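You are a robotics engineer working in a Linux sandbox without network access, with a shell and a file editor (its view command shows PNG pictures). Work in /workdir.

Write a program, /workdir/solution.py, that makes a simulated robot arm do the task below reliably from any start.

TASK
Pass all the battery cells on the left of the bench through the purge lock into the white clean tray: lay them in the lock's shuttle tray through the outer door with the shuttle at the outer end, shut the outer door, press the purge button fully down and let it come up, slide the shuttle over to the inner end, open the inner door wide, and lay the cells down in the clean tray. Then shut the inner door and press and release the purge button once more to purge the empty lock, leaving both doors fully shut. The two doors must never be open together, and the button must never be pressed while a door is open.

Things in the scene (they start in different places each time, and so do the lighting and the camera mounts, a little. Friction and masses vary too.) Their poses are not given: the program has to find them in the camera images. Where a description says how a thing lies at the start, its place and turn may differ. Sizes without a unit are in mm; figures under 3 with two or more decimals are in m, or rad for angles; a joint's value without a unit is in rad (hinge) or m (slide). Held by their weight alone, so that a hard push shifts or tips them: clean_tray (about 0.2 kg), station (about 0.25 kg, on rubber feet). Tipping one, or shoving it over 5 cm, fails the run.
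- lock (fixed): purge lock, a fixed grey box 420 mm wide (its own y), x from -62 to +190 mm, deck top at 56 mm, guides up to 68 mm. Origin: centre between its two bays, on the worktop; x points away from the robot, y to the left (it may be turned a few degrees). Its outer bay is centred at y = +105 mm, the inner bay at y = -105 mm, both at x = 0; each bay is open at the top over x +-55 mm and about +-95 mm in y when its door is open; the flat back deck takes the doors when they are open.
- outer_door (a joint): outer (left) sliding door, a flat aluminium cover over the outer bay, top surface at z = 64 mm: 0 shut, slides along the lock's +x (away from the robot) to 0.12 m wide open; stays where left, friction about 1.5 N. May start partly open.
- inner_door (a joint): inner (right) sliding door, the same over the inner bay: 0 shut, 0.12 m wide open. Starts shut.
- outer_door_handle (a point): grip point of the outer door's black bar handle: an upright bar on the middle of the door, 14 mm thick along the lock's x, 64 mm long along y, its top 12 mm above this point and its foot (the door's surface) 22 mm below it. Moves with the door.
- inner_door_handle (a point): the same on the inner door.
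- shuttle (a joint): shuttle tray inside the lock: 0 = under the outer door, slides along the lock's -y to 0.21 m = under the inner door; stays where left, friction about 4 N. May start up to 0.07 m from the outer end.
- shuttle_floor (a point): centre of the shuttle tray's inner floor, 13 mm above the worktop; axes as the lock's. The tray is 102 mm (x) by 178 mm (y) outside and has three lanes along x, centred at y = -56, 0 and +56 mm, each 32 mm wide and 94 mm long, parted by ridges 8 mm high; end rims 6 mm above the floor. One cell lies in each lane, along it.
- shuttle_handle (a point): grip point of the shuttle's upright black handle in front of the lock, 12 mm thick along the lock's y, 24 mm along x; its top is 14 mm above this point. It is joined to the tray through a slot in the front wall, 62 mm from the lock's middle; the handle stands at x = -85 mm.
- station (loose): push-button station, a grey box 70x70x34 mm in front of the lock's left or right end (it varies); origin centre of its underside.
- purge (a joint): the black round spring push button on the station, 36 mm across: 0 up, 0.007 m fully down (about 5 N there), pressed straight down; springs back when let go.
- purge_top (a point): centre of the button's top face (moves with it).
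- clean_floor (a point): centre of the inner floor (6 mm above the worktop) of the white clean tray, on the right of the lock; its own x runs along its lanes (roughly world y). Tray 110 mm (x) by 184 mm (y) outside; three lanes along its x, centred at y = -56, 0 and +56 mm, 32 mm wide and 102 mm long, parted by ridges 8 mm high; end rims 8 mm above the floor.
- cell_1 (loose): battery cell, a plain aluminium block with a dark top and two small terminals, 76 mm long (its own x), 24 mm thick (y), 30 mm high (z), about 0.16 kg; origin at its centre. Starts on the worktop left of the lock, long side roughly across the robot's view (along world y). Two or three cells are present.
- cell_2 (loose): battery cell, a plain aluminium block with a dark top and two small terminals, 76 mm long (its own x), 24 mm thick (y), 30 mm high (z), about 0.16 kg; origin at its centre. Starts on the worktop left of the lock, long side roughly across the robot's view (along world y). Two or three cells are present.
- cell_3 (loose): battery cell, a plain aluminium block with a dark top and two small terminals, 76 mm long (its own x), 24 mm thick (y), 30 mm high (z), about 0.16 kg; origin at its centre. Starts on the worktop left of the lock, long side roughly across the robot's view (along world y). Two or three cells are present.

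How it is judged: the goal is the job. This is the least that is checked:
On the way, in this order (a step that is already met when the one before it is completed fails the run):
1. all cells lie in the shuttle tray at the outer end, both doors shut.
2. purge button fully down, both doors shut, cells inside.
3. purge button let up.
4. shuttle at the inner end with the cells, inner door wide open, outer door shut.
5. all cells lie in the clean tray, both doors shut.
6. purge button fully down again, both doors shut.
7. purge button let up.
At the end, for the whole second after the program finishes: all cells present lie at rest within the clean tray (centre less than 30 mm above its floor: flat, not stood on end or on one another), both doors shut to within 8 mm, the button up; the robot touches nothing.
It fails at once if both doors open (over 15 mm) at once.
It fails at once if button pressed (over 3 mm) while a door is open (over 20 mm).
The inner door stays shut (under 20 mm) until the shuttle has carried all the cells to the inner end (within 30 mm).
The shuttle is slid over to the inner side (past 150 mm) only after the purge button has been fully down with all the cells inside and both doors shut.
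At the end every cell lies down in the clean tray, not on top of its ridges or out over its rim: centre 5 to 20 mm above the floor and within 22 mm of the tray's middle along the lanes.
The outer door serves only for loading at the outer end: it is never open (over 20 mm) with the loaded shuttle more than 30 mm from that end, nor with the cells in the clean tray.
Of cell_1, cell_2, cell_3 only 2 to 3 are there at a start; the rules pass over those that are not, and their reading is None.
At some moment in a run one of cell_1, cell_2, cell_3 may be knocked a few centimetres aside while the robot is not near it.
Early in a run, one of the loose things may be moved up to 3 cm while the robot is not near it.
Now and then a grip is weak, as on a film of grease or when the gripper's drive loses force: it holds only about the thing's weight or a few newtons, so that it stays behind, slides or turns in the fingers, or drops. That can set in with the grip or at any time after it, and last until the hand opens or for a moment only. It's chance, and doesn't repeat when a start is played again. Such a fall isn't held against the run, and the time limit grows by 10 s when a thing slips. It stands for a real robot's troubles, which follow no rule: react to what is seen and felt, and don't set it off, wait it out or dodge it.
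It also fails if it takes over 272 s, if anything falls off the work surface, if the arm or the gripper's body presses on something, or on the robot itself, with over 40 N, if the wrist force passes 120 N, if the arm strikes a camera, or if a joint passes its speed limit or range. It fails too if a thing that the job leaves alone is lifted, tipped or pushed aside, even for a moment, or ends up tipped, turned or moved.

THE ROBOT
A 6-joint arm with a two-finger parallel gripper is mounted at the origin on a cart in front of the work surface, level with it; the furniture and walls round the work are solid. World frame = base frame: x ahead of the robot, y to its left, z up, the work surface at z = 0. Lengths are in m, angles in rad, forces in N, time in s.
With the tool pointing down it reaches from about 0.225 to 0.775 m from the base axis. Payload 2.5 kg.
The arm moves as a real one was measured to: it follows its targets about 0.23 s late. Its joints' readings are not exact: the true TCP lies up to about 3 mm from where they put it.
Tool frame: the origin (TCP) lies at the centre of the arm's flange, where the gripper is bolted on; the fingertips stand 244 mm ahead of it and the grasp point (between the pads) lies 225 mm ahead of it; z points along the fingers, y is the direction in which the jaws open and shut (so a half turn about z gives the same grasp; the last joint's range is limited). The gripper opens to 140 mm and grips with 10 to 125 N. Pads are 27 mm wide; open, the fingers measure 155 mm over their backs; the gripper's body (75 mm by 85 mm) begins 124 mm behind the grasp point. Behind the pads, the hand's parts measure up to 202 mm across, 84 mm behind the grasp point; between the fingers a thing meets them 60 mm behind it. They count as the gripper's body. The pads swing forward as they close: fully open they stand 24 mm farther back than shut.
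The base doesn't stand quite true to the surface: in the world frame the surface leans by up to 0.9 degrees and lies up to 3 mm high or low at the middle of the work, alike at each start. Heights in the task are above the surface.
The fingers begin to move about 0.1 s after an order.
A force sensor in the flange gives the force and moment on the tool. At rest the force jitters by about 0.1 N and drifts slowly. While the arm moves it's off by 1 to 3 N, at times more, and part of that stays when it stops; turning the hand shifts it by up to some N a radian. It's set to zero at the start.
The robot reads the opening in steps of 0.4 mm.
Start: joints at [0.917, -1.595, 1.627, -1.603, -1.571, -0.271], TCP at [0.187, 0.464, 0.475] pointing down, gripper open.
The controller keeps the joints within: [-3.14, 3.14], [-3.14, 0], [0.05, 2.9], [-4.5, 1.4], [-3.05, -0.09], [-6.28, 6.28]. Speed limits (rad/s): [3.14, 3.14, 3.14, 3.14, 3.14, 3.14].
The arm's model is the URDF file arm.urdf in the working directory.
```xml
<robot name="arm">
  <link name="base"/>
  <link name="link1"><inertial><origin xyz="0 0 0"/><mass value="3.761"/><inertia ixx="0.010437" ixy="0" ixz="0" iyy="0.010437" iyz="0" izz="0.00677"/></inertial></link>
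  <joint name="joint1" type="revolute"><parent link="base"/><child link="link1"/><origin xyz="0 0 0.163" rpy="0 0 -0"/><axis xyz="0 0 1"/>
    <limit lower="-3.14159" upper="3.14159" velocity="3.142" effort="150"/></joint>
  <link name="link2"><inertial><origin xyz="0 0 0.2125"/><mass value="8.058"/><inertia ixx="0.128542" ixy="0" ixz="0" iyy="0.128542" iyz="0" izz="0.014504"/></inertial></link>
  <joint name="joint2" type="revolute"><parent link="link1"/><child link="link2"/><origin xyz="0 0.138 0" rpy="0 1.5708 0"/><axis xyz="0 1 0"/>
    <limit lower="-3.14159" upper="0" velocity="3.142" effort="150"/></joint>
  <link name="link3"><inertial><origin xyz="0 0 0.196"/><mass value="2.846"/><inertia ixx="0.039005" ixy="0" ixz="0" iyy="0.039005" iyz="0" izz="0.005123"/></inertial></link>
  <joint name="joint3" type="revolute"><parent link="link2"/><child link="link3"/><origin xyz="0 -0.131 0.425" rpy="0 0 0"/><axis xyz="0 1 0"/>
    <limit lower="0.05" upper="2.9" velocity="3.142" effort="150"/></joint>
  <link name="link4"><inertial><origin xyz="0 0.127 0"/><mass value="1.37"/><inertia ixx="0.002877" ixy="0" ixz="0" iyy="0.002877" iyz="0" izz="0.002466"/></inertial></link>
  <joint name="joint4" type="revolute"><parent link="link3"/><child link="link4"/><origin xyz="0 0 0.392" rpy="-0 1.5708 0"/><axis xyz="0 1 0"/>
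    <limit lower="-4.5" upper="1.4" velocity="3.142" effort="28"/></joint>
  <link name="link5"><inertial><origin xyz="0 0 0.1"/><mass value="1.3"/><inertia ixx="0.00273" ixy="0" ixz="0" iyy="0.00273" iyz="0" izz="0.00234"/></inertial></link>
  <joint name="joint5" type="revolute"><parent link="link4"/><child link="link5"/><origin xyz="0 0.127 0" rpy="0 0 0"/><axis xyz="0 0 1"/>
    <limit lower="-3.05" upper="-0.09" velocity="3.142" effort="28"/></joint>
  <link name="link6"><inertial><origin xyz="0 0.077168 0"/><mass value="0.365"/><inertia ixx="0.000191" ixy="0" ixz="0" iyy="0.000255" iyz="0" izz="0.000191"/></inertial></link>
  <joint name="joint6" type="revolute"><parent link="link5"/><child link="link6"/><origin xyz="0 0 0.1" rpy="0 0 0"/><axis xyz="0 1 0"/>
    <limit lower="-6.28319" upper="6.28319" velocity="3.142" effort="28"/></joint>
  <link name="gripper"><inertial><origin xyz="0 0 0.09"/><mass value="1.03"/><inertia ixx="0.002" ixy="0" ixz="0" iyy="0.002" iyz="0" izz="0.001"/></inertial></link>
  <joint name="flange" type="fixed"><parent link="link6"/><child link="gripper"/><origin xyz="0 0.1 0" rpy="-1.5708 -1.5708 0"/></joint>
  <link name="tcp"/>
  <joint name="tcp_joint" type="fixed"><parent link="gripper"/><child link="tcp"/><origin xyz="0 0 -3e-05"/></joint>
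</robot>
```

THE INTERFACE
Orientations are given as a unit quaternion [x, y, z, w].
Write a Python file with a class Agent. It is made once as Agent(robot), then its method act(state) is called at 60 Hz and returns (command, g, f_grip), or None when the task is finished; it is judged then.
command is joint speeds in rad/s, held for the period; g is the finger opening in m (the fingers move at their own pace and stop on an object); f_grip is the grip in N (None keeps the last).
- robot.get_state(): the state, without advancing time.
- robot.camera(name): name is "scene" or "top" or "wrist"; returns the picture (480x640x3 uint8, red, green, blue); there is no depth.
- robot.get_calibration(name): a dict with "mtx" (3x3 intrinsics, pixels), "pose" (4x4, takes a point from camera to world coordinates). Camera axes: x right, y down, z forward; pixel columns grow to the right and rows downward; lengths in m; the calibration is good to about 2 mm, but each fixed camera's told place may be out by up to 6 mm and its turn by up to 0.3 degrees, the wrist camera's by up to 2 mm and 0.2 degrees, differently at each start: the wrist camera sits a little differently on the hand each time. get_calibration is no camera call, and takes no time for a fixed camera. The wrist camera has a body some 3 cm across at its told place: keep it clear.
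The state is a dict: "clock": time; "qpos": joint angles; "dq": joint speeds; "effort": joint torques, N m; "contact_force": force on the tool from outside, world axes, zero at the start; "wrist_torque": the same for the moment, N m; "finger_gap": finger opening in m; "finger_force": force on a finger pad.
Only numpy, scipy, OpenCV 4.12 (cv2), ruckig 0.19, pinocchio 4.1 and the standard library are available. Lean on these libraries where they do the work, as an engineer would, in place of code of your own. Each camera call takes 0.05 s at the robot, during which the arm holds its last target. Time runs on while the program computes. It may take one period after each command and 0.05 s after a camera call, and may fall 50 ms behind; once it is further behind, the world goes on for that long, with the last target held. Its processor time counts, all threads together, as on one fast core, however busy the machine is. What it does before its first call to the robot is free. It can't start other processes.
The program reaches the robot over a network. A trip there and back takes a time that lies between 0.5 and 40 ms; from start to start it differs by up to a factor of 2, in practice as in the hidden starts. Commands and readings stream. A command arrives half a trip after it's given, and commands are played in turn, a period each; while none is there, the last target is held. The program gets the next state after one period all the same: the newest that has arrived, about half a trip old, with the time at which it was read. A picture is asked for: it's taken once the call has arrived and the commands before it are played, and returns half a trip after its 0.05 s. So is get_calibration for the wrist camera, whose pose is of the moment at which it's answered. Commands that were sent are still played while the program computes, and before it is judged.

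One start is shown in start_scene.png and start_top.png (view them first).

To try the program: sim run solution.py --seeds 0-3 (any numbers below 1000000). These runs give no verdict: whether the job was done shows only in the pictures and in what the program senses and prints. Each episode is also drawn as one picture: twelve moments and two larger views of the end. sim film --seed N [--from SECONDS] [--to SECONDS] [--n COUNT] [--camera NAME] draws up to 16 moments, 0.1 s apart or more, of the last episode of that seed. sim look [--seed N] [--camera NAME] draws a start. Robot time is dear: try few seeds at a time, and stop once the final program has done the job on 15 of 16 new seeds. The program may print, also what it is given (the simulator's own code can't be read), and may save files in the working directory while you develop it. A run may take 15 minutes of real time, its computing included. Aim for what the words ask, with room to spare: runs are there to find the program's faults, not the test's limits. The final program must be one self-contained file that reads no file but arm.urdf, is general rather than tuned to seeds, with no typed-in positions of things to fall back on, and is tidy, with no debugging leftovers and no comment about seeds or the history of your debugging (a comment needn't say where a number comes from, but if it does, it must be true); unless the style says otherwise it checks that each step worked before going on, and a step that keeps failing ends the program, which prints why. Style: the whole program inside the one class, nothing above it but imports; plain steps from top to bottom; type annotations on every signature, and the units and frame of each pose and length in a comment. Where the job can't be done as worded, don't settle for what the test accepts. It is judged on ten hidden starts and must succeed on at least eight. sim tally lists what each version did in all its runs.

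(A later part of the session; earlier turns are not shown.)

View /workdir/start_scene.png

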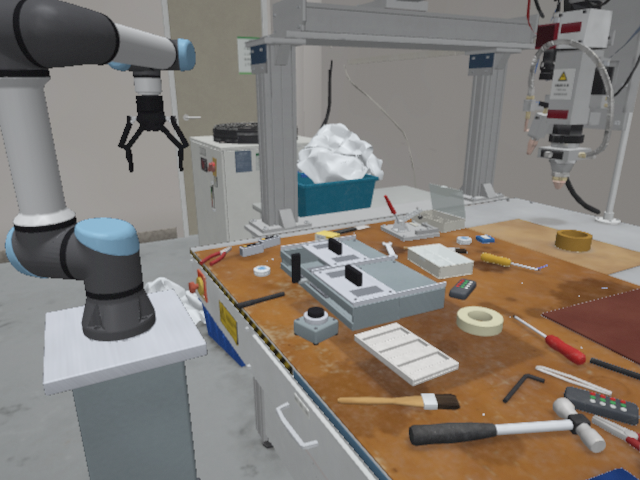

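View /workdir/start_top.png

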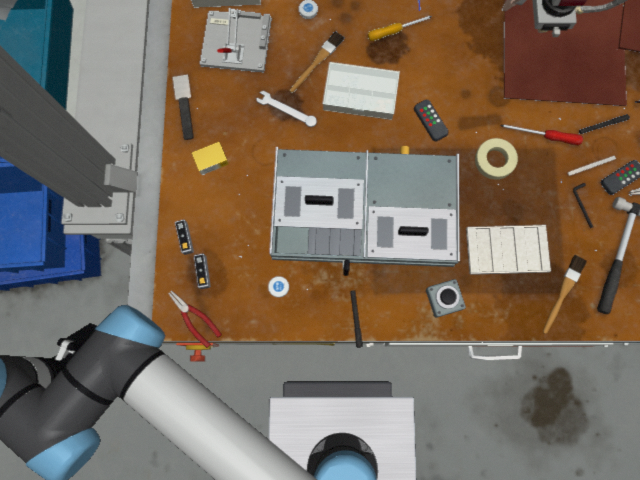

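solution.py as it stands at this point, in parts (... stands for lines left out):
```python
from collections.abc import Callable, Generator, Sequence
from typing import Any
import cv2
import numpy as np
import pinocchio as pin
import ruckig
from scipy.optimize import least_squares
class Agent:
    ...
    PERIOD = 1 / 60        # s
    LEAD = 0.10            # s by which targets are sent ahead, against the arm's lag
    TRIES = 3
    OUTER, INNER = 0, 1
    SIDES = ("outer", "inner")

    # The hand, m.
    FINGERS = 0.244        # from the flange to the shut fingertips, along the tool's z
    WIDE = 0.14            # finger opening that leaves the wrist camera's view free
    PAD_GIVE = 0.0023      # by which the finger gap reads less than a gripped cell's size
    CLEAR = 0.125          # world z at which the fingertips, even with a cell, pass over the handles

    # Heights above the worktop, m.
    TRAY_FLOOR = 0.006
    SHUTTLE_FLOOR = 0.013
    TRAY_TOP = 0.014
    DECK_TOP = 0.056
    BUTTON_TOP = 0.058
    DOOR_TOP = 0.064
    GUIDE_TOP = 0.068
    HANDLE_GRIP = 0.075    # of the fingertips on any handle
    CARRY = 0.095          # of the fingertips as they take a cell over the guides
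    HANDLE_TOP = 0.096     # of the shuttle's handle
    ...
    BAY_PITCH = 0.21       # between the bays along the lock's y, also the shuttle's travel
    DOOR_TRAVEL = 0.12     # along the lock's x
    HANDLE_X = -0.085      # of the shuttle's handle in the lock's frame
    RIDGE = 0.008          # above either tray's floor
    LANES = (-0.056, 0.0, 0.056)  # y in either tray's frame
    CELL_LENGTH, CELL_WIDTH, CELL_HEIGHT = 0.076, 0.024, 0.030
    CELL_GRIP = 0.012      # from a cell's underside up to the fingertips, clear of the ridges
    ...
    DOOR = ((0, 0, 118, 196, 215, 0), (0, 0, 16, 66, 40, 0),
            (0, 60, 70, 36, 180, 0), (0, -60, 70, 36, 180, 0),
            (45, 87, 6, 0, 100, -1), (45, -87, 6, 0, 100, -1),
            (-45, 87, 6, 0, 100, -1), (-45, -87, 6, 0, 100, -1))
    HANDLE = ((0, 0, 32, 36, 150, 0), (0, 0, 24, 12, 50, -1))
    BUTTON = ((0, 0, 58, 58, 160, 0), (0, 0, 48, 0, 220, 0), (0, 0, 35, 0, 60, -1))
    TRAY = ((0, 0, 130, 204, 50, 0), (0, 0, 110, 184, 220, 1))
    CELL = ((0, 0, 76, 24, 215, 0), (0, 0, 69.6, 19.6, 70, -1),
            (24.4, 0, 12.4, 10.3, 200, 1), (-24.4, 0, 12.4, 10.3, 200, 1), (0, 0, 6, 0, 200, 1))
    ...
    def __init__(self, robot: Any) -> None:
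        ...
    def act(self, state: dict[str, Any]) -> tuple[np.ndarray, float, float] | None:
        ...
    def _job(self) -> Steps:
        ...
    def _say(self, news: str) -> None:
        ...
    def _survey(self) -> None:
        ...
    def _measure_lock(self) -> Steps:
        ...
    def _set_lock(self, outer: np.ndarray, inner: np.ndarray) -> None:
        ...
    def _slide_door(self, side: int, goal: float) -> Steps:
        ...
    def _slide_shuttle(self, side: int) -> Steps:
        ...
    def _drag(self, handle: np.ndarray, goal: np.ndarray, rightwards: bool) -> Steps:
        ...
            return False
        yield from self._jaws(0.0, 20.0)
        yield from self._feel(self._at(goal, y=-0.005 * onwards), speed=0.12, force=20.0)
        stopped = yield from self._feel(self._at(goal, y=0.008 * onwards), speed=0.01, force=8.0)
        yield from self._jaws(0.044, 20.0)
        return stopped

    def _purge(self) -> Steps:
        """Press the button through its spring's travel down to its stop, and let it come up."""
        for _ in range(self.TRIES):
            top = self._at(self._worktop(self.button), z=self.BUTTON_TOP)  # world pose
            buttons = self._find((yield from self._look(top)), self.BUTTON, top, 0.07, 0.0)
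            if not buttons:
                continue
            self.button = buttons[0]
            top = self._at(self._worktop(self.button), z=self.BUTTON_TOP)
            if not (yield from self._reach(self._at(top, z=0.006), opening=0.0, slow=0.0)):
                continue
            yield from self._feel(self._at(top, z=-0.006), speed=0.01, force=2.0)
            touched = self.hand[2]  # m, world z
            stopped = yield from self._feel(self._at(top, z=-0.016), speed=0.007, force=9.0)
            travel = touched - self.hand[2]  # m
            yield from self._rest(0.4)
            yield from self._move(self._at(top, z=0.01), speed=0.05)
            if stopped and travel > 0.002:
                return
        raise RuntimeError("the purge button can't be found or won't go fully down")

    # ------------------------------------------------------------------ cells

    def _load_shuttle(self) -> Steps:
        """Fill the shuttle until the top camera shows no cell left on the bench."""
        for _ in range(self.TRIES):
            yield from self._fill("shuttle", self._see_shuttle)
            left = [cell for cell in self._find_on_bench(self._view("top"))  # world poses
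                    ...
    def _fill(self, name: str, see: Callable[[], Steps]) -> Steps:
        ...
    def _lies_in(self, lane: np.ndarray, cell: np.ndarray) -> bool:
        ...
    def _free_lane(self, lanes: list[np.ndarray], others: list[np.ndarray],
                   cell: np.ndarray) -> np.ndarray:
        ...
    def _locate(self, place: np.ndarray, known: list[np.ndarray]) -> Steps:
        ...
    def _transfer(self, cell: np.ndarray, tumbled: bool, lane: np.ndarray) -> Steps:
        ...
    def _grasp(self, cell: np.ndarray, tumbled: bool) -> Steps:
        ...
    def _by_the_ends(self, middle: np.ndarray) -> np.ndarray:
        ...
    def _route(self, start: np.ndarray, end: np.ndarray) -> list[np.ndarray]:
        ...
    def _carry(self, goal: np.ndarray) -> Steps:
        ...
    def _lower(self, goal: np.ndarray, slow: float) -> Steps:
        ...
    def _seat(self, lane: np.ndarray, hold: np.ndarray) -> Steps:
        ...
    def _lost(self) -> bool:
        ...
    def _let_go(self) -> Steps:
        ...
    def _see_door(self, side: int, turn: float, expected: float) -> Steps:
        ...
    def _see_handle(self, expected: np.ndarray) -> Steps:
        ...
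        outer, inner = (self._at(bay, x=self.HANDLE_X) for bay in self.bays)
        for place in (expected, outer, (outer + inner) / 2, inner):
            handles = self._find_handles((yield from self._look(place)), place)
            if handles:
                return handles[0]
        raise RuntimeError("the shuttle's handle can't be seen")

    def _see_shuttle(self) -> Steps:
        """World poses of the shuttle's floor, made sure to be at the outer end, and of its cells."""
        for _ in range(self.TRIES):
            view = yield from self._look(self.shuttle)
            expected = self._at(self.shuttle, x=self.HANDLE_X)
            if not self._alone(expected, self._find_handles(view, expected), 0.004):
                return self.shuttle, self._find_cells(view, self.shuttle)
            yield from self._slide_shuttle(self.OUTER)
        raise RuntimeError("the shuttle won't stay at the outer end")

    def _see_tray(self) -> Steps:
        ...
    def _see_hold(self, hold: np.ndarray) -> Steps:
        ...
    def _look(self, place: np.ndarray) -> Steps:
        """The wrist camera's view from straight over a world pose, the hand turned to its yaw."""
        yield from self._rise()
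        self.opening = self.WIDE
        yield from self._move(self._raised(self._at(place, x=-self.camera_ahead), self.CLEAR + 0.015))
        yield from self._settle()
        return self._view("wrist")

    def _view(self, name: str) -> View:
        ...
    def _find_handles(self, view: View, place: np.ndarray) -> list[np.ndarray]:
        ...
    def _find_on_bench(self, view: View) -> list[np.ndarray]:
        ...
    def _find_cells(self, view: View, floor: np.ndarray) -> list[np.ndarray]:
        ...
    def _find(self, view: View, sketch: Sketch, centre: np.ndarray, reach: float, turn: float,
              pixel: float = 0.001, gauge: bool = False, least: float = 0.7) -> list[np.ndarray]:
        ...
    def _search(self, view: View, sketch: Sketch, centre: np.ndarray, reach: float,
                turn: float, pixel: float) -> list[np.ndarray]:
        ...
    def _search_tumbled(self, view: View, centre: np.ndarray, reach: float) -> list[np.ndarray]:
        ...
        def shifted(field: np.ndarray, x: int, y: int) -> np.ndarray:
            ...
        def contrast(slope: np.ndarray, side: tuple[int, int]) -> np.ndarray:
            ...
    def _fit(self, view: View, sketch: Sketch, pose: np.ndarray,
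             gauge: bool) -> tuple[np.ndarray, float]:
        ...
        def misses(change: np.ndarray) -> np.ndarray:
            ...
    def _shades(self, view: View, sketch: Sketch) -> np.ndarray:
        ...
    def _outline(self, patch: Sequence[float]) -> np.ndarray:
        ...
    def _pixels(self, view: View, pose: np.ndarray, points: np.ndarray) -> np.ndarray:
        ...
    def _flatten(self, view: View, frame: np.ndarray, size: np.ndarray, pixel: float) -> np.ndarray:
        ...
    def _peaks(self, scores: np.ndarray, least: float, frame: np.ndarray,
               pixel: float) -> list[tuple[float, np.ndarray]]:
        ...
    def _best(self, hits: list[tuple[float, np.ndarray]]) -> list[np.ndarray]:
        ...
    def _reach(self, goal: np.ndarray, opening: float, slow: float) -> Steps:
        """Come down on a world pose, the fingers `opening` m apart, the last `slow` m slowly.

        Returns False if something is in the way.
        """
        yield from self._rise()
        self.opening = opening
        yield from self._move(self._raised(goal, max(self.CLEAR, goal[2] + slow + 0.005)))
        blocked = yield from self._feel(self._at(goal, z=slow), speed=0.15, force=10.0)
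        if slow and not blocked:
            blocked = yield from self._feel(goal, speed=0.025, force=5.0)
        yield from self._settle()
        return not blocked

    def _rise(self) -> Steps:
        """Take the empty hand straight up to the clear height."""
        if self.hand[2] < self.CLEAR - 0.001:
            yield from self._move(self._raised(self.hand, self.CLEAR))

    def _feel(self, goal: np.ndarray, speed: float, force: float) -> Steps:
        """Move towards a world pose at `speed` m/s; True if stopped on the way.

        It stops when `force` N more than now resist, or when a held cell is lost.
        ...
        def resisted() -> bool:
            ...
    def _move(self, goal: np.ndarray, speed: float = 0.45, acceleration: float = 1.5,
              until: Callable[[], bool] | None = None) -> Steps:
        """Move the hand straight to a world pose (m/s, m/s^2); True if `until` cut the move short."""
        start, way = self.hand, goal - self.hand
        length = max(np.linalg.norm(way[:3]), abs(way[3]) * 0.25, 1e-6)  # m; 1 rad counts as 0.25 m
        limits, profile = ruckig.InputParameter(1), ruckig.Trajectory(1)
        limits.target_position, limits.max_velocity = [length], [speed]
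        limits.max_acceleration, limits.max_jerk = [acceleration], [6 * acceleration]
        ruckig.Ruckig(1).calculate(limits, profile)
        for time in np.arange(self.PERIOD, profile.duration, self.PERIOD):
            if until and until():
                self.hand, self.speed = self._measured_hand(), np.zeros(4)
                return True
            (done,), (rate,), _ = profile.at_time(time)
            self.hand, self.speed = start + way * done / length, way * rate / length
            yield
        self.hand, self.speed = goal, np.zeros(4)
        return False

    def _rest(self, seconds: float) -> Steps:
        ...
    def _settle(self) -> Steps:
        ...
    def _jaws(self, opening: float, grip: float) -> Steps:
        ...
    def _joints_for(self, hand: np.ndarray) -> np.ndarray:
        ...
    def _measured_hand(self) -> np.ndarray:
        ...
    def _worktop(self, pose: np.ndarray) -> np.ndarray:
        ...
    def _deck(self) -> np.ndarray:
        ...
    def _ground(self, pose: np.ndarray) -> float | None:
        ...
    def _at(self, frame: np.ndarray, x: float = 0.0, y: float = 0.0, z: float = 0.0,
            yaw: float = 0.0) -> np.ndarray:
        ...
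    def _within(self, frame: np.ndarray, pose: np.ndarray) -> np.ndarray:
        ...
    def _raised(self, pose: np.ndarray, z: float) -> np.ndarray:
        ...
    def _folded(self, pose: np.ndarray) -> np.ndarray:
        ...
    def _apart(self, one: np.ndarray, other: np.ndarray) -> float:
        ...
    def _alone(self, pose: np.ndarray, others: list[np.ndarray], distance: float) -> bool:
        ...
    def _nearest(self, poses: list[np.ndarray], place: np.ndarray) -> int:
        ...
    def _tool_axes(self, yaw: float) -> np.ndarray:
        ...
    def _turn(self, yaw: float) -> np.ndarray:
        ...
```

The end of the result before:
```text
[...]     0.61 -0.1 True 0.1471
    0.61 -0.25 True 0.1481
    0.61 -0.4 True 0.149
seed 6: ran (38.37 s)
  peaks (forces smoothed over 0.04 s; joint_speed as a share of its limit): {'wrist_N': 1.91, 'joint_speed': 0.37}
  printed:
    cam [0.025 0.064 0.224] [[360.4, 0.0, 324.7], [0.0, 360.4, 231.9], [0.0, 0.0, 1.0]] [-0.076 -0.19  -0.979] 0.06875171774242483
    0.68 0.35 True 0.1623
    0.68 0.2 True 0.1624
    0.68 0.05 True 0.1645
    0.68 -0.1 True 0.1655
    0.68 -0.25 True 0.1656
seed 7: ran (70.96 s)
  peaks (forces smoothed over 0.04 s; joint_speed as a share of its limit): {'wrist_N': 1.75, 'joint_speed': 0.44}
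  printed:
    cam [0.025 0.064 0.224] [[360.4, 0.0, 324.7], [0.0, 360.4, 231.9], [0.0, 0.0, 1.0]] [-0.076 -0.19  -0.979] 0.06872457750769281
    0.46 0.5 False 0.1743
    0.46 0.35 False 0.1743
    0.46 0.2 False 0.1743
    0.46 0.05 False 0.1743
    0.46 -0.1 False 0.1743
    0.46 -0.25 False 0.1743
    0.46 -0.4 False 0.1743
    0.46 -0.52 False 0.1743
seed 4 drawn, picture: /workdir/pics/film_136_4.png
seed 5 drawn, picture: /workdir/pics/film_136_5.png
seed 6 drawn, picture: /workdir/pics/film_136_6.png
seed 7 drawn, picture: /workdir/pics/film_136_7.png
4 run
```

```bash
cd /workdir && cat > dev/x4.py <<'EOF'

Base = Agent
class Agent(Base):
    def _job(self):
        yield from self._move(self._raised(self.hand, 0.112))
        out=[]
        for x,y in [(x,0.33) for x in (0.52,0.55,0.57,0.59,0.61,0.63,0.66)]+[(0.58,0.48),(0.58,0.0),(0.58,-0.35)]:
            yield from self._move(np.array([x,y,0.112,0.0]))
            yield from self._settle()
            yield from self._move(self._raised(self.hand, 0.120), speed=0.02)
            hist=[]
            def hit():
                hist.append(self.state["effort"][2])
                return len(hist)>40 and abs(np.mean(hist[-3:])-np.mean(hist[-25:-15]))>1.2
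            h = yield from self._move(self._raised(self.hand, 0.165), speed=0.008, until=hit)
            print(x, y, h, round(self._measured_hand()[2],4), flush=True)
            yield from self._move(self._raised(self.hand, 0.112))
EOF
cat solution.py dev/x4.py > dev/p4.py; sim run dev/p4.py --seeds 1,4,5,606 2>&1 | grep -v drawn | tail -100
```

```text
seed 1: stopped at 44.36 s: the arm or the gripper's body pressed on something with over 40 N (gripper body on gantry_c3) (44.36 s)
  peaks (forces smoothed over 0.04 s; joint_speed as a share of its limit): {'wrist_N': 49.14, 'joint_speed': 0.27}
  printed:
    0.52 0.33 False 0.1642
    0.55 0.33 True 0.1475
    0.57 0.33 True 0.1434
    0.59 0.33 True 0.1432
    0.61 0.33 True 0.1435
    0.63 0.33 True 0.1624
    0.66 0.33 True 0.1622
seed 4: stopped at 44.34 s: the arm or the gripper's body pressed on something with over 40 N (gripper body on gantry_c3) (44.34 s)
  peaks (forces smoothed over 0.04 s; joint_speed as a share of its limit): {'wrist_N': 48.68, 'joint_speed': 0.27}
  printed:
    0.52 0.33 False 0.1643
    0.55 0.33 True 0.1474
    0.57 0.33 True 0.1434
    0.59 0.33 True 0.1433
    0.61 0.33 True 0.1436
    0.63 0.33 True 0.1623
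    0.66 0.33 True 0.1623
seed 5: stopped at 44.38 s: the arm or the gripper's body pressed on something with over 40 N (gripper body on gantry_c3) (44.38 s)
  peaks (forces smoothed over 0.04 s; joint_speed as a share of its limit): {'wrist_N': 47.79, 'joint_speed': 0.27}
  printed:
    0.52 0.33 False 0.1642
    0.55 0.33 True 0.1475
    0.57 0.33 True 0.1434
    0.59 0.33 True 0.1432
    0.61 0.33 True 0.1435
    0.63 0.33 True 0.1623
    0.66 0.33 True 0.1623
seed 606: stopped at 44.34 s: the arm or the gripper's body pressed on something with over 40 N (gripper body on gantry_c3) (44.34 s)
  peaks (forces smoothed over 0.04 s; joint_speed as a share of its limit): {'wrist_N': 49.67, 'joint_speed': 0.27}
  printed:
    0.52 0.33 False 0.1643
    0.55 0.33 True 0.1474
    0.57 0.33 True 0.1435
    0.59 0.33 True 0.1432
    0.61 0.33 True 0.1436
    0.63 0.33 True 0.1623
    0.66 0.33 True 0.1622
4 run
```

```bash
cd /workdir && cat dev/off.py dev/u.py | head -80; ls dev/d/top_* | wc -l
```

```bash
cd /workdir && sim film --seed 606 --from 42 --to 44.3 --n 4 --camera scene; sim film --seed 606 --from 42 --to 44.3 --n 4 --camera top
```

```text
import sys; sys.path[:0]=['/workdir','/workdir/dev']
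from u import *
import glob,time,os
from solution import Agent
A=Agent.__new__(Agent)
def V(s): return s['im'],s['K']@np.linalg.inv(s['T'])[:3]
def best(v,sk,c,reach,turn,px,ths):
    # scores by thresholding
    out=[]
    for t in ths:
        out.append(len(A._search(v,sk,np.array(c,float),reach,turn,t,px)))
    return out
import pickle,sys,cv2,numpy as np
np.set_printoptions(precision=4,suppress=True,linewidth=200)
def load(n): return pickle.load(open(f'/workdir/dev/d/{n}.pkl','rb'))
def rect(sh,cx,cy,z,hx,hy,res):
    # rows: -x, cols: -y
    Ti=np.linalg.inv(sh['T']); A=np.array([[0,-res,cx+hx],[-res,0,cy+hy],[0,0,z],[0,0,1]])
    H=sh['K']@Ti[:3]@A
    return cv2.warpPerspective(sh['im'],H,(int(2*hy/res),int(2*hx/res)),flags=cv2.INTER_CUBIC|cv2.WARP_INVERSE_MAP)[...,::-1].copy()
73
```

```text
picture: /workdir/pics/part_3_606.png
picture: /workdir/pics/part_4_606.png
```

View /workdir/pics/part_3_606.png

```bash
cd /workdir && cat > dev/o9.py <<'EOF'
exec(open('/workdir/dev/off.py').read())
cells=[];trays=[];btn=[];bays=[]
for f in sorted(glob.glob('/workdir/dev/d/top_*.pkl')):
    s=pickle.load(open(f,'rb'))
    if isinstance(s,(list,tuple)): s=s[0]
    if 'im' not in s: s=s['top']
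    A._view=lambda n:V(s)
    try: A._survey()
    except Exception as e: print(f,e); continue
    cells+=A.cells; trays.append(A.tray); btn.append(A.button); bays+=A.bays
for n,a in (('cells',cells),('tray',trays),('btn',btn),('bays',bays)):
    a=np.array(a); print(n,a.min(0),a.max(0))
c=np.array(cells); print(c[np.argsort(-c[:,1])[:12]]); print(c[np.argsort(-c[:,0])[:12]])
EOF
python3 dev/o9.py
```

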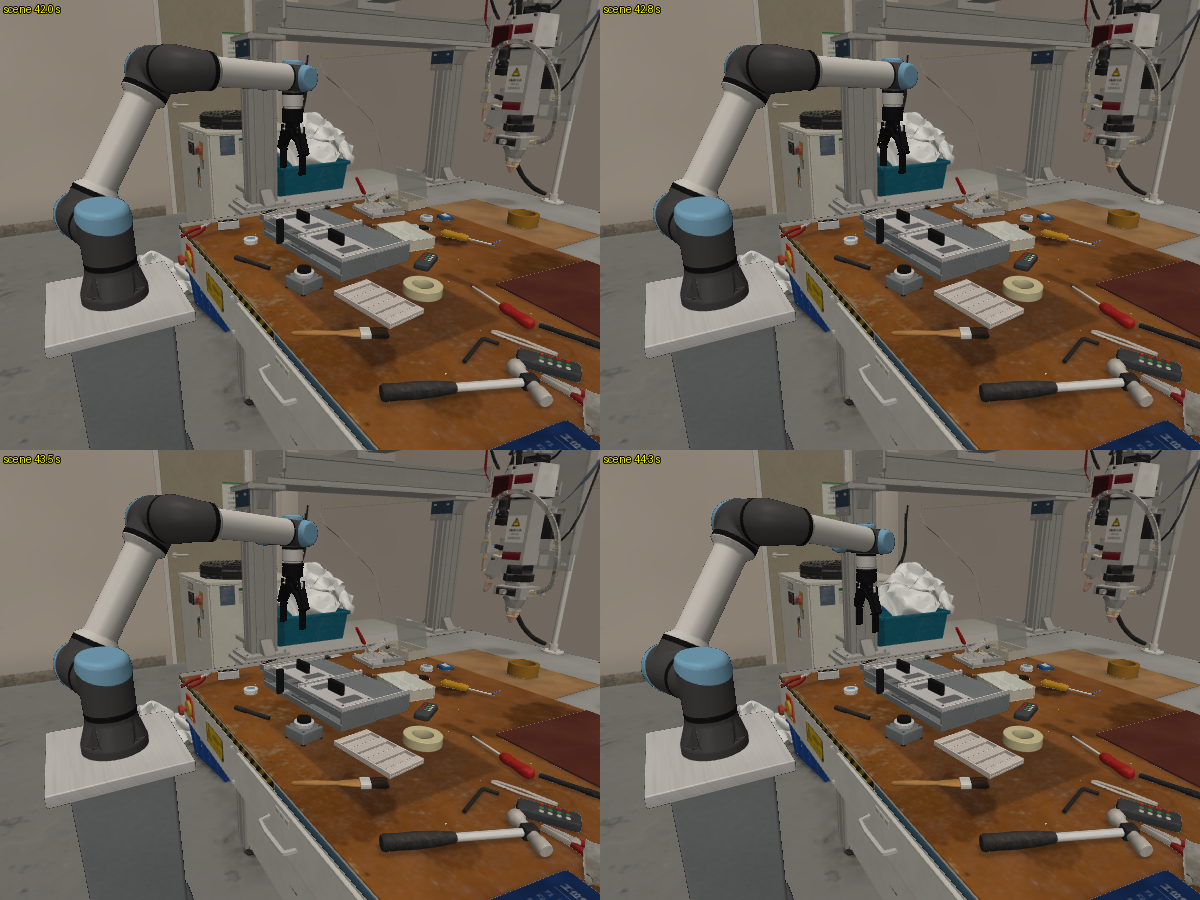

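```text
cells [ 0.3619  0.2046  0.03   -0.6242] [0.6726 0.4082 0.03   0.484 ]
tray [ 0.4779 -0.4313  0.014  -0.141 ] [ 0.5522 -0.3104  0.014   0.1504]
btn [ 0.3445 -0.2655  0.058  -0.0768] [0.4272 0.2204 0.058  0.0794]
bays [ 0.4989 -0.1796  0.     -0.0767] [0.5831 0.1457 0.     0.0795]
[[ 0.4796  0.4082  0.03    0.0733]
 [ 0.4797  0.404   0.03   -0.051 ]
 [ 0.4688  0.3985  0.03   -0.2026]
 [ 0.585   0.3982  0.03    0.1106]
 [ 0.4255  0.398   0.03   -0.0234]
 [ 0.5591  0.3943  0.03   -0.0297]
 [ 0.5019  0.3934  0.03    0.2061]
 [ 0.5888  0.3899  0.03   -0.1737]
 [ 0.5998  0.3899  0.03    0.3591]
 [ 0.4672  0.3893  0.03    0.1245]
 [ 0.5969  0.3889  0.03    0.1686]
 [ 0.4393  0.3876  0.03   -0.0578]]
[[ 0.6726  0.2205  0.03   -0.1811]
 [ 0.6355  0.2535  0.03   -0.6242]
 [ 0.6335  0.2209  0.03   -0.0647]
 [ 0.6181  0.2607  0.03    0.1237]
 [ 0.614   0.2658  0.03    0.1271]
 [ 0.6093  0.3732  0.03    0.484 ]
 [ 0.6081  0.2175  0.03   -0.0245]
 [ 0.6052  0.3619  0.03    0.1692]
 [ 0.5998  0.3055  0.03   -0.2737]
 [ 0.5998  0.3899  0.03    0.3591]
 [ 0.5982  0.2723  0.03    0.0359]
 [ 0.5981  0.3088  0.03   -0.4155]]
```

```bash
cd /workdir && cp solution.py dev/v14.py && python3 - <<'EOF'
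s=open('solution.py').read()
def rep(a,b,n=1):
    global s
    assert s.count(a)==n,(a,s.count(a))
    s=s.replace(a,b)
rep("""pass over the handles
""","""pass over the handles
    HIGHEST = 0.132        # world z of the fingertips that keeps the wrist 0.011 under the gantry
""")
rep("self.CLEAR + 0.015))","self.CLEAR))")
rep("yield from self._move(self._raised(goal, max(self.CLEAR, goal[2] + slow + 0.005)))","yield from self._move(self._raised(goal, self.CLEAR))")
rep("self._rise()","self._clear()",2)
rep('''    def _rise(self) -> Steps:
        """Take the empty hand straight up to the clear height."""
        if self.hand[2] < self.CLEAR - 0.001:
''','''    def _clear(self) -> Steps:
        """Take the empty hand straight up or down to the clear height."""
        if abs(self.hand[2] - self.CLEAR) > 0.001:
''')
rep("""        start, way = self.hand, goal - self.hand
""","""        goal = self._raised(goal, min(goal[2], self.HIGHEST))
        start, way = self.hand, goal - self.hand
""")
open('solution.py','w').write(s)
EOF
cat > dev/x5.py <<'EOF'

Base = Agent
class Agent(Base):
    top=0.0
    def act(self, state):
        r = super().act(state)
        h = self._measured_hand()
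        if h[0]>0.45: self.top=max(self.top,h[2])
        if r is None: print("highest", round(self.top,4))
        return r
EOF
cat solution.py dev/x5.py > dev/t.py; sim run dev/t.py --seeds 606,607,608,609 2>&1 | tail -60
```

```text
seed 606: ran (147.67 s, 4.5 s of it while the program computed)
  peaks (forces smoothed over 0.04 s; joint_speed as a share of its limit): {'wrist_N': 20.59, 'joint_speed': 0.6}
  printed:
    146.1 s: done: 2 cells lie in the clean tray
    highest 0.1267
seed 607: ran (178.27 s, 5.27 s of it while the program computed)
  peaks (forces smoothed over 0.04 s; joint_speed as a share of its limit): {'wrist_N': 19.52, 'joint_speed': 0.75}
  printed:
    176.7 s: done: 3 cells lie in the clean tray
    highest 0.1267
seed 608: ran (177.9 s, 5.41 s of it while the program computed)
  peaks (forces smoothed over 0.04 s; joint_speed as a share of its limit): {'wrist_N': 24.76, 'joint_speed': 0.59}
  printed:
    176.3 s: done: 3 cells lie in the clean tray
    highest 0.1267
seed 609: ran (191.97 s, 5.14 s of it while the program computed)
  peaks (forces smoothed over 0.04 s; joint_speed as a share of its limit): {'wrist_N': 29.43, 'joint_speed': 0.59}
  printed:
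    74.8 s: a cell has been moved
    190.4 s: done: 3 cells lie in the clean tray
    highest 0.1267
seed 606 drawn, picture: /workdir/pics/film_144_606.png
seed 607 drawn, picture: /workdir/pics/film_144_607.png
seed 608 drawn, picture: /workdir/pics/film_144_608.png
seed 609 drawn, picture: /workdir/pics/film_144_609.png
4 run
```

```bash
cd /workdir && python3 - <<'EOF'
s=open('solution.py').read()
a=s.index("    def _purge(self)"); b=s.index("    # ------------------------------------------------------------------ cells")
s=s[:a]+'''    def _purge(self) -> Steps:
        """Press the button through its spring's travel down to its stop, and see it come up."""
        for _ in range(self.TRIES):
            before = yield from self._see_button()  # m, world z
            top = self._at(self._worktop(self.button), z=self.BUTTON_TOP)  # world pose
            if not (yield from self._reach(self._at(top, z=0.006), opening=0.0, slow=0.0)):
                continue
            yield from self._feel(self._at(top, z=-0.006), speed=0.01, force=2.0)
            touched = self.hand[2]  # m, world z
            stopped = yield from self._feel(self._at(top, z=-0.016), speed=0.007, force=9.0)
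            travel = touched - self.hand[2]  # m
            yield from self._rest(0.4)
            yield from self._move(self._at(top, z=0.01), speed=0.05)
            after = yield from self._see_button()  # m, world z
            if stopped and travel > 0.002 and after > before - 0.004:
                return
        raise RuntimeError("the purge button won't go fully down and come up again")

'''+s[b:]
m="    def _see_shuttle(self)"
s=s.replace(m,'''    def _see_button(self) -> Steps:
        """Find the button anew; returns the world z (m) of its top by its size in the picture."""
        for _ in range(self.TRIES):
            top = self._at(self._worktop(self.button), z=self.BUTTON_TOP)  # world pose
            view = yield from self._look(top)
            found = self._find(view, self.BUTTON, top, 0.07, 0.0)
            if found:
                self.button = found[0]
                return self._fit(view, self.BUTTON, self.button, gauge=True)[0][2]
        raise RuntimeError("the purge button can't be seen")

'''+m)
open('solution.py','w').write(s)
EOF
cat > dev/x6.py <<'EOF'

Base = Agent
class Agent(Base):
    def _see_button(self):
        z = yield from super()._see_button()
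        print(round(self.state["clock"],1), "button", np.round(self.button,4), round(z,4))
        return z
    def _job(self):
        self._survey()
        yield from self._measure_lock()
        yield from self._slide_door(0, 0.0)
        yield from self._purge()
        yield from self._purge()
        for dx,dy in ((0.03,0),(-0.03,0),(0,0.03),(0,-0.03)):
            self.button = self.button + [dx,dy,0,0]
            yield from self._see_button()
EOF
cat solution.py dev/x6.py > dev/t.py; sim run dev/t.py --seeds 10-13 2>&1 | grep -v drawn
```

```text
seed 10: ran (37.33 s, 1.58 s of it while the program computed)
  peaks (forces smoothed over 0.04 s; joint_speed as a share of its limit): {'wrist_N': 19.77, 'joint_speed': 0.58}
  printed:
    17.6 button [ 0.3704 -0.2415  0.057  -0.2261] 0.052
    24.5 button [ 0.3703 -0.2415  0.057   0.1472] 0.0518
    24.9 button [ 0.3703 -0.2415  0.057  -0.6218] 0.0519
    31.9 button [ 0.3703 -0.2415  0.057  -0.6172] 0.0518
    32.9 button [ 0.371  -0.2416  0.057  -0.2249] 0.0526
    34.0 button [ 0.3697 -0.2413  0.0571 -0.5674] 0.0528
    34.9 button [ 0.3707 -0.241   0.0568  0.4552] 0.0531
    36.0 button [ 0.3701 -0.2421  0.0573  0.1386] 0.0526
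seed 11: ran (37.26 s, 1.48 s of it while the program computed)
  peaks (forces smoothed over 0.04 s; joint_speed as a share of its limit): {'wrist_N': 19.02, 'joint_speed': 0.72}
  printed:
    17.5 button [0.3755 0.2065 0.0532 0.212 ] 0.0485
    24.4 button [ 0.3755  0.2065  0.0531 -0.1343] 0.0484
    24.8 button [0.3756 0.2065 0.0531 0.1936] 0.0485
    31.8 button [0.3755 0.2065 0.0531 0.5729] 0.0484
    32.7 button [ 0.3761  0.2063  0.0531 -0.1354] 0.0533
    33.8 button [0.3752 0.2066 0.0531 0.4696] 0.0502
    34.8 button [ 0.3758  0.207   0.0528 -0.1138] 0.0499
    35.9 button [0.3754 0.2058 0.0534 0.2101] 0.0511
seed 12: ran (37.63 s, 1.5 s of it while the program computed)
  peaks (forces smoothed over 0.04 s; joint_speed as a share of its limit): {'wrist_N': 18.51, 'joint_speed': 0.58}
  printed:
    17.3 button [ 0.3643 -0.2485  0.0596 -0.1655] 0.0554
    24.4 button [ 0.3643 -0.2486  0.0597  0.199 ] 0.0552
    24.9 button [ 0.3643 -0.2486  0.0597 -0.1528] 0.0552
    32.1 button [ 0.3643 -0.2486  0.0597  0.192 ] 0.0551
    33.0 button [ 0.3651 -0.2487  0.0597  0.5199] 0.0558
    34.1 button [ 0.3636 -0.2485  0.0597 -0.1352] 0.0563
    35.2 button [ 0.3646 -0.2481  0.0594  0.4757] 0.0563
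    36.2 button [ 0.3642 -0.2492  0.06    0.1845] 0.0566
seed 13: ran (37.63 s, 1.7 s of it while the program computed)
  peaks (forces smoothed over 0.04 s; joint_speed as a share of its limit): {'wrist_N': 19.1, 'joint_speed': 0.59}
  printed:
    17.2 button [ 0.4001 -0.1812  0.0585 -0.1761] 0.0556
    24.4 button [ 0.4    -0.1812  0.0586 -0.1664] 0.0561
    24.9 button [ 0.4    -0.1812  0.0586  0.1185] 0.0552
    32.1 button [ 0.4    -0.1811  0.0586 -0.454 ] 0.0559
    33.0 button [ 0.4007 -0.1813  0.0586  0.3367] 0.0567
    34.1 button [ 0.3994 -0.1811  0.0586  0.0823] 0.0566
    35.1 button [ 0.4003 -0.1807  0.0583  0.2542] 0.0568
    36.2 button [ 0.3998 -0.1818  0.0588 -0.4113] 0.0592
4 run
```

```bash
cd /workdir && python3 - <<'EOF'
s=open('solution.py').read()
a='''            if found:
                self.button = found[0]
                return self._fit('''
assert s.count(a)==1
s=s.replace(a,'''            self.button = (found + [self.button])[0]
            if found and self._apart(self.button, top) < 0.008:  # seen from straight above
                return self._fit(''')
open('solution.py','w').write(s)
EOF
awk 'length>106' solution.py; python3 -m pyflakes solution.py 2>&1 | head -3; sim run solution.py --seeds 610-617 2>&1
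```

```text
seed 610: ran (151.31 s, 4.76 s of it while the program computed)
  peaks (forces smoothed over 0.04 s; joint_speed as a share of its limit): {'wrist_N': 22.68, 'joint_speed': 0.73}
  printed:
    149.7 s: done: 2 cells lie in the clean tray
seed 611: ran (151.05 s, 5.39 s of it while the program computed)
  peaks (forces smoothed over 0.04 s; joint_speed as a share of its limit): {'wrist_N': 20.4, 'joint_speed': 0.71}
  printed:
    149.4 s: done: 2 cells lie in the clean tray
seed 612: ran (162.2 s, 5.1 s of it while the program computed)
  peaks (forces smoothed over 0.04 s; joint_speed as a share of its limit): {'wrist_N': 24.64, 'joint_speed': 0.71}
  printed:
    27.9 s: a cell has been moved
    160.6 s: done: 2 cells lie in the clean tray
seed 613: ran (150.88 s, 5.61 s of it while the program computed)
  peaks (forces smoothed over 0.04 s; joint_speed as a share of its limit): {'wrist_N': 20.72, 'joint_speed': 0.69}
  printed:
    29.1 s: a cell has been moved
    149.3 s: done: 2 cells lie in the clean tray
seed 614: ran (158.84 s, 5.44 s of it while the program computed)
  peaks (forces smoothed over 0.04 s; joint_speed as a share of its limit): {'wrist_N': 23.26, 'joint_speed': 0.57}
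  printed:
    49.6 s: a cell has slipped out of the fingers
    54.0 s: a cell has been moved
    157.3 s: done: 2 cells lie in the clean tray
seed 615: ran (200.51 s, 6.6 s of it while the program computed)
  peaks (forces smoothed over 0.04 s; joint_speed as a share of its limit): {'wrist_N': 22.17, 'joint_speed': 0.73}
  printed:
    49.7 s: a cell has slipped out of the fingers
    74.6 s: a cell has slipped out of the fingers
    198.9 s: done: 3 cells lie in the clean tray
seed 616: ran (160.16 s, 4.59 s of it while the program computed)
  peaks (forces smoothed over 0.04 s; joint_speed as a share of its limit): {'wrist_N': 25.14, 'joint_speed': 0.61}
  printed:
    55.0 s: a cell has been moved
    158.6 s: done: 2 cells lie in the clean tray
seed 617: ran (197.16 s, 5.79 s of it while the program computed)
  peaks (forces smoothed over 0.04 s; joint_speed as a share of its limit): {'wrist_N': 24.93, 'joint_speed': 0.61}
  printed:
    33.5 s: a cell has slipped out of the fingers
    69.9 s: a cell has been moved
    195.6 s: done: 3 cells lie in the clean tray
seed 610 drawn, picture: /workdir/pics/film_156_610.png
seed 611 drawn, picture: /workdir/pics/film_156_611.png
seed 612 drawn, picture: /workdir/pics/film_156_612.png
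seed 613 drawn, picture: /workdir/pics/film_156_613.png
seed 614 drawn, picture: /workdir/pics/film_156_614.png
seed 615 drawn, picture: /workdir/pics/film_156_615.png
seed 616 drawn, picture: /workdir/pics/film_156_616.png
seed 617 drawn, picture: /workdir/pics/film_156_617.png
8 run
```

```bash
cd /workdir && sim run solution.py --seeds 618-625 2>&1; cat > dev/mont.py <<'EOF'
import cv2,glob,sys,numpy as np
for n,seeds in enumerate((range(610,618),range(618,626))):
    t=[]
    for s in seeds:
        f=sorted(glob.glob(f'pics/film_*_{s}.png'))[-1]
        im=cv2.imread(f)[675:]
        a=np.hstack([im[40:300,130:450],im[40:300,700:1170]]).copy()
        cv2.putText(a,str(s),(5,20),0,0.7,(0,255,255),2); t.append(a)
    cv2.imwrite(f'dev/m{n}.png',np.vstack([np.hstack(t[i:i+2]) for i in range(0,8,2)]))
EOF
python3 dev/mont.py
```

```text
seed 618: ran (149.66 s, 4.78 s of it while the program computed)
  peaks (forces smoothed over 0.04 s; joint_speed as a share of its limit): {'wrist_N': 20.1, 'joint_speed': 0.61}
  printed:
    148.0 s: done: 2 cells lie in the clean tray
seed 619: ran (149.54 s, 4.69 s of it while the program computed)
  peaks (forces smoothed over 0.04 s; joint_speed as a share of its limit): {'wrist_N': 25.05, 'joint_speed': 0.72}
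  printed:
    147.9 s: done: 2 cells lie in the clean tray
seed 620: ran (180.33 s, 6.07 s of it while the program computed)
  peaks (forces smoothed over 0.04 s; joint_speed as a share of its limit): {'wrist_N': 24.15, 'joint_speed': 0.6}
  printed:
    178.7 s: done: 3 cells lie in the clean tray
seed 621: ran (169.97 s, 5.42 s of it while the program computed)
  peaks (forces smoothed over 0.04 s; joint_speed as a share of its limit): {'wrist_N': 23.42, 'joint_speed': 0.6}
  printed:
    34.2 s: a cell has slipped out of the fingers
    44.1 s: a cell has slipped out of the fingers
    168.3 s: done: 2 cells lie in the clean tray
seed 622: ran (150.88 s, 5.17 s of it while the program computed)
  peaks (forces smoothed over 0.04 s; joint_speed as a share of its limit): {'wrist_N': 22.48, 'joint_speed': 0.71}
  printed:
    149.3 s: done: 2 cells lie in the clean tray
seed 623: ran (186.27 s, 5.9 s of it while the program computed)
  peaks (forces smoothed over 0.04 s; joint_speed as a share of its limit): {'wrist_N': 23.17, 'joint_speed': 0.6}
  printed:
    65.7 s: a cell has been moved
    184.6 s: done: 3 cells lie in the clean tray
seed 624: ran (169.36 s, 5.29 s of it while the program computed)
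  peaks (forces smoothed over 0.04 s; joint_speed as a share of its limit): {'wrist_N': 23.67, 'joint_speed': 0.73}
  printed:
    54.6 s: the grip is giving way
    167.7 s: done: 2 cells lie in the clean tray
seed 625: ran (150.49 s, 4.63 s of it while the program computed)
  peaks (forces smoothed over 0.04 s; joint_speed as a share of its limit): {'wrist_N': 21.97, 'joint_speed': 0.74}
  printed:
    27.1 s: a cell has been moved
    148.9 s: done: 2 cells lie in the clean tray
seed 618 drawn, picture: /workdir/pics/film_164_618.png
seed 619 drawn, picture: /workdir/pics/film_164_619.png
seed 620 drawn, picture: /workdir/pics/film_164_620.png
seed 621 drawn, picture: /workdir/pics/film_164_621.png
seed 622 drawn, picture: /workdir/pics/film_164_622.png
seed 623 drawn, picture: /workdir/pics/film_164_623.png
seed 624 drawn, picture: /workdir/pics/film_164_624.png
seed 625 drawn, picture: /workdir/pics/film_164_625.png
8 run
```

View /workdir/dev/m0.png

View /workdir/dev/m1.png

```bash
cd /workdir && sim tally | tail -9; grep -niE "seed|debug|todo|open\(" solution.py; head -9 solution.py
```

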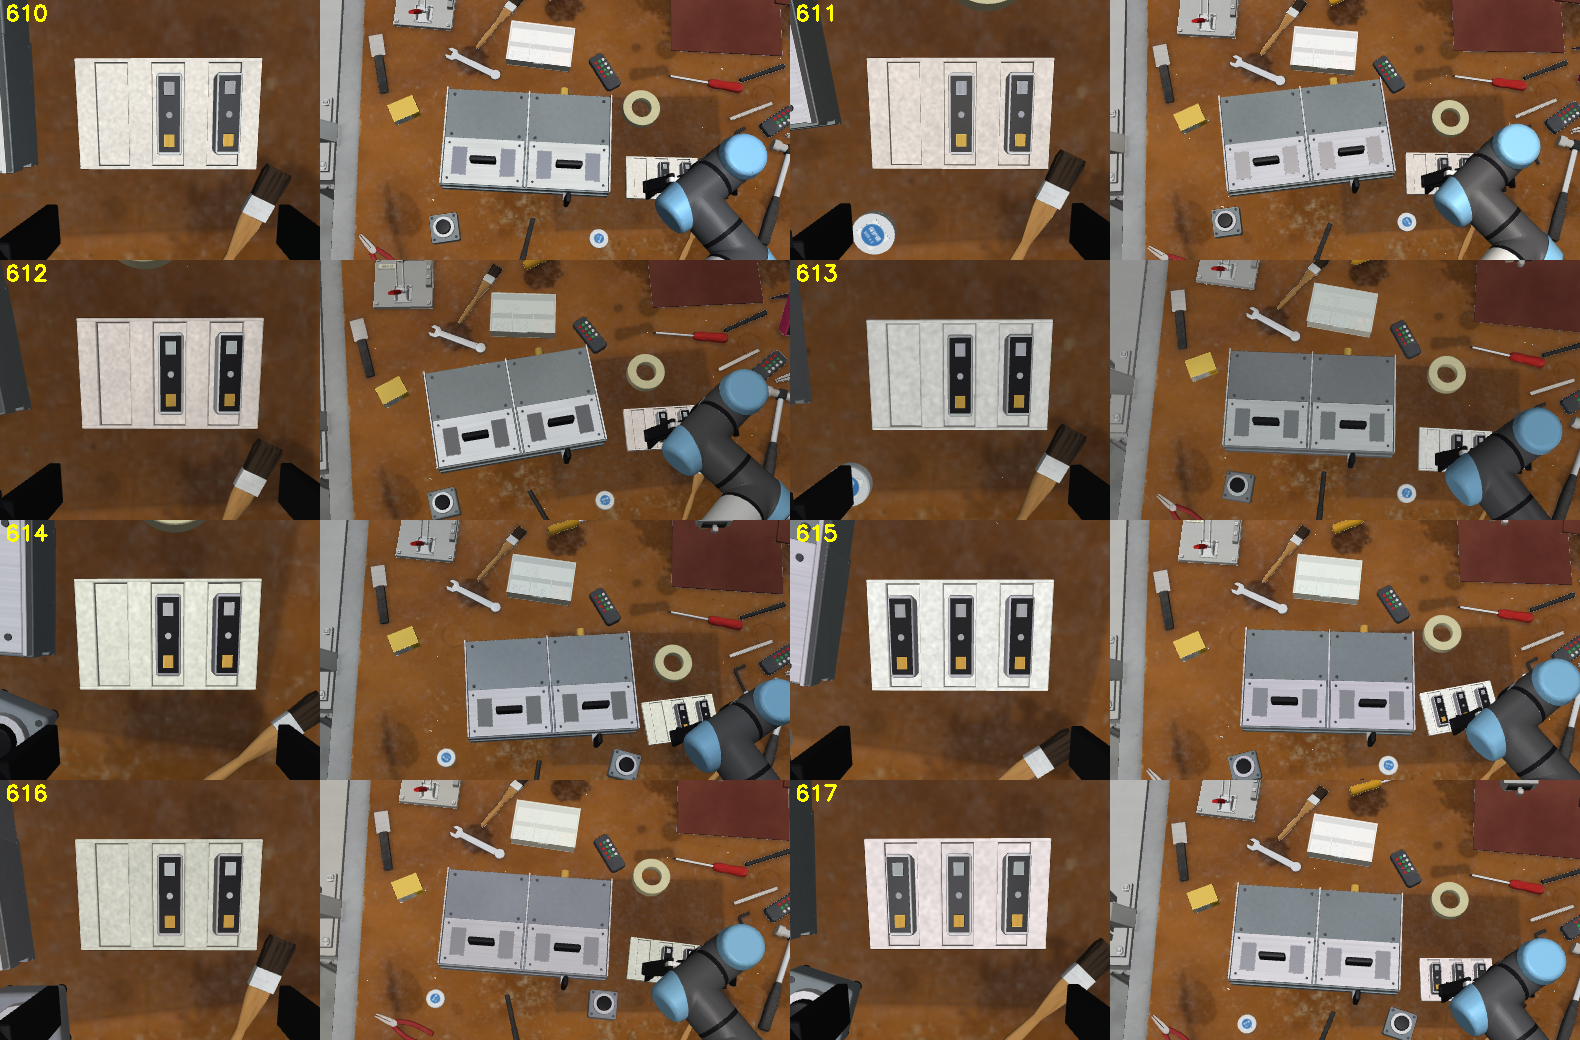

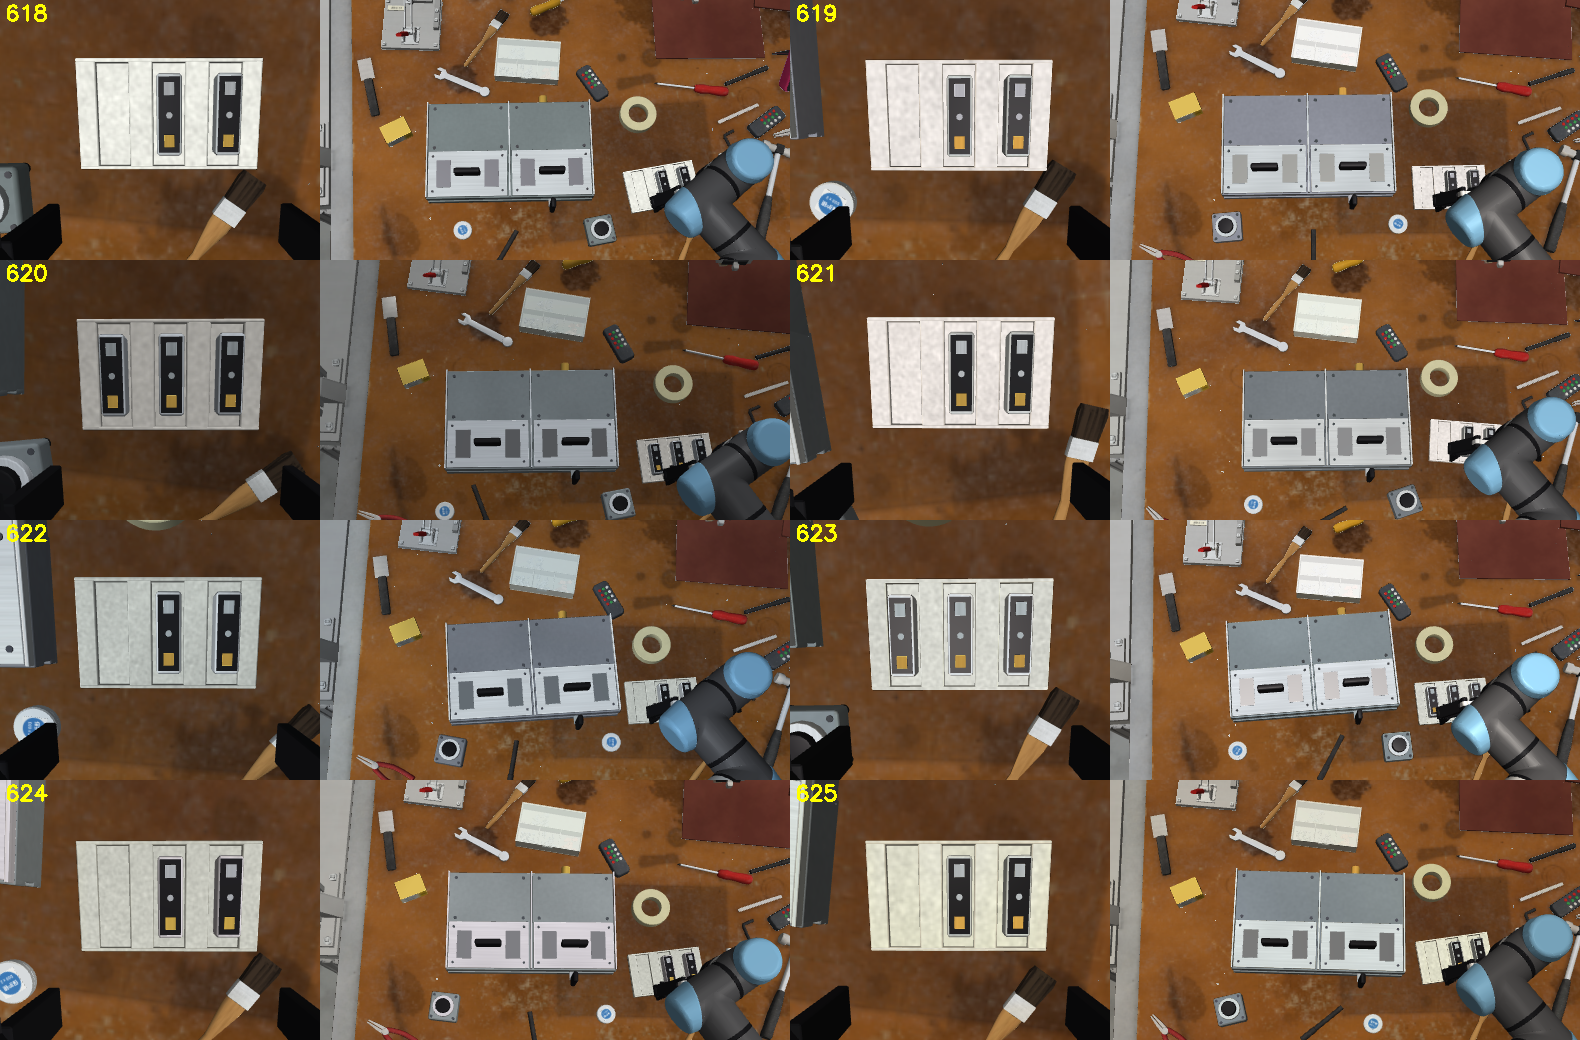

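```text
version 12, dev/t.py: 4 runs, on seeds 200-203; peak wrist force 34 N, highest fall 0 mm, largest shift of a thing to be left alone 0 mm
version 13, solution.py: 16 runs, on seeds 300-315; peak wrist force 25 N, highest fall 15 mm, largest shift of a thing to be left alone 0 mm
version 14, solution.py: 9 runs, on seeds 300,600-606; peak wrist force 25 N, highest fall 0 mm, largest shift of a thing to be left alone 0 mm
version 15, dev/p4.py: 4 runs, on seeds 0-3; peak wrist force 2 N, highest fall 0 mm, largest shift of a thing to be left alone 0 mm
version 16, dev/p4.py: 4 runs, on seeds 4-7; peak wrist force 2 N, highest fall 0 mm, largest shift of a thing to be left alone 0 mm
version 17, dev/p4.py: 4 runs, on seeds 1,4-5,606; peak wrist force 50 N, highest fall 0 mm, largest shift of a thing to be left alone 0 mm
version 18, dev/t.py: 4 runs, on seeds 606-609; peak wrist force 29 N, highest fall 0 mm, largest shift of a thing to be left alone 0 mm
version 19, dev/t.py: 4 runs, on seeds 10-13; peak wrist force 20 N, highest fall 0 mm, largest shift of a thing to be left alone 0 mm
version 20, solution.py as it stands: 16 runs, on seeds 610-625; peak wrist force 25 N, highest fall 0 mm, largest shift of a thing to be left alone 0 mm
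from collections.abc import Callable, Generator, Sequence
from typing import Any

import cv2
import numpy as np
import pinocchio as pin
import ruckig
from scipy.optimize import least_squares
```

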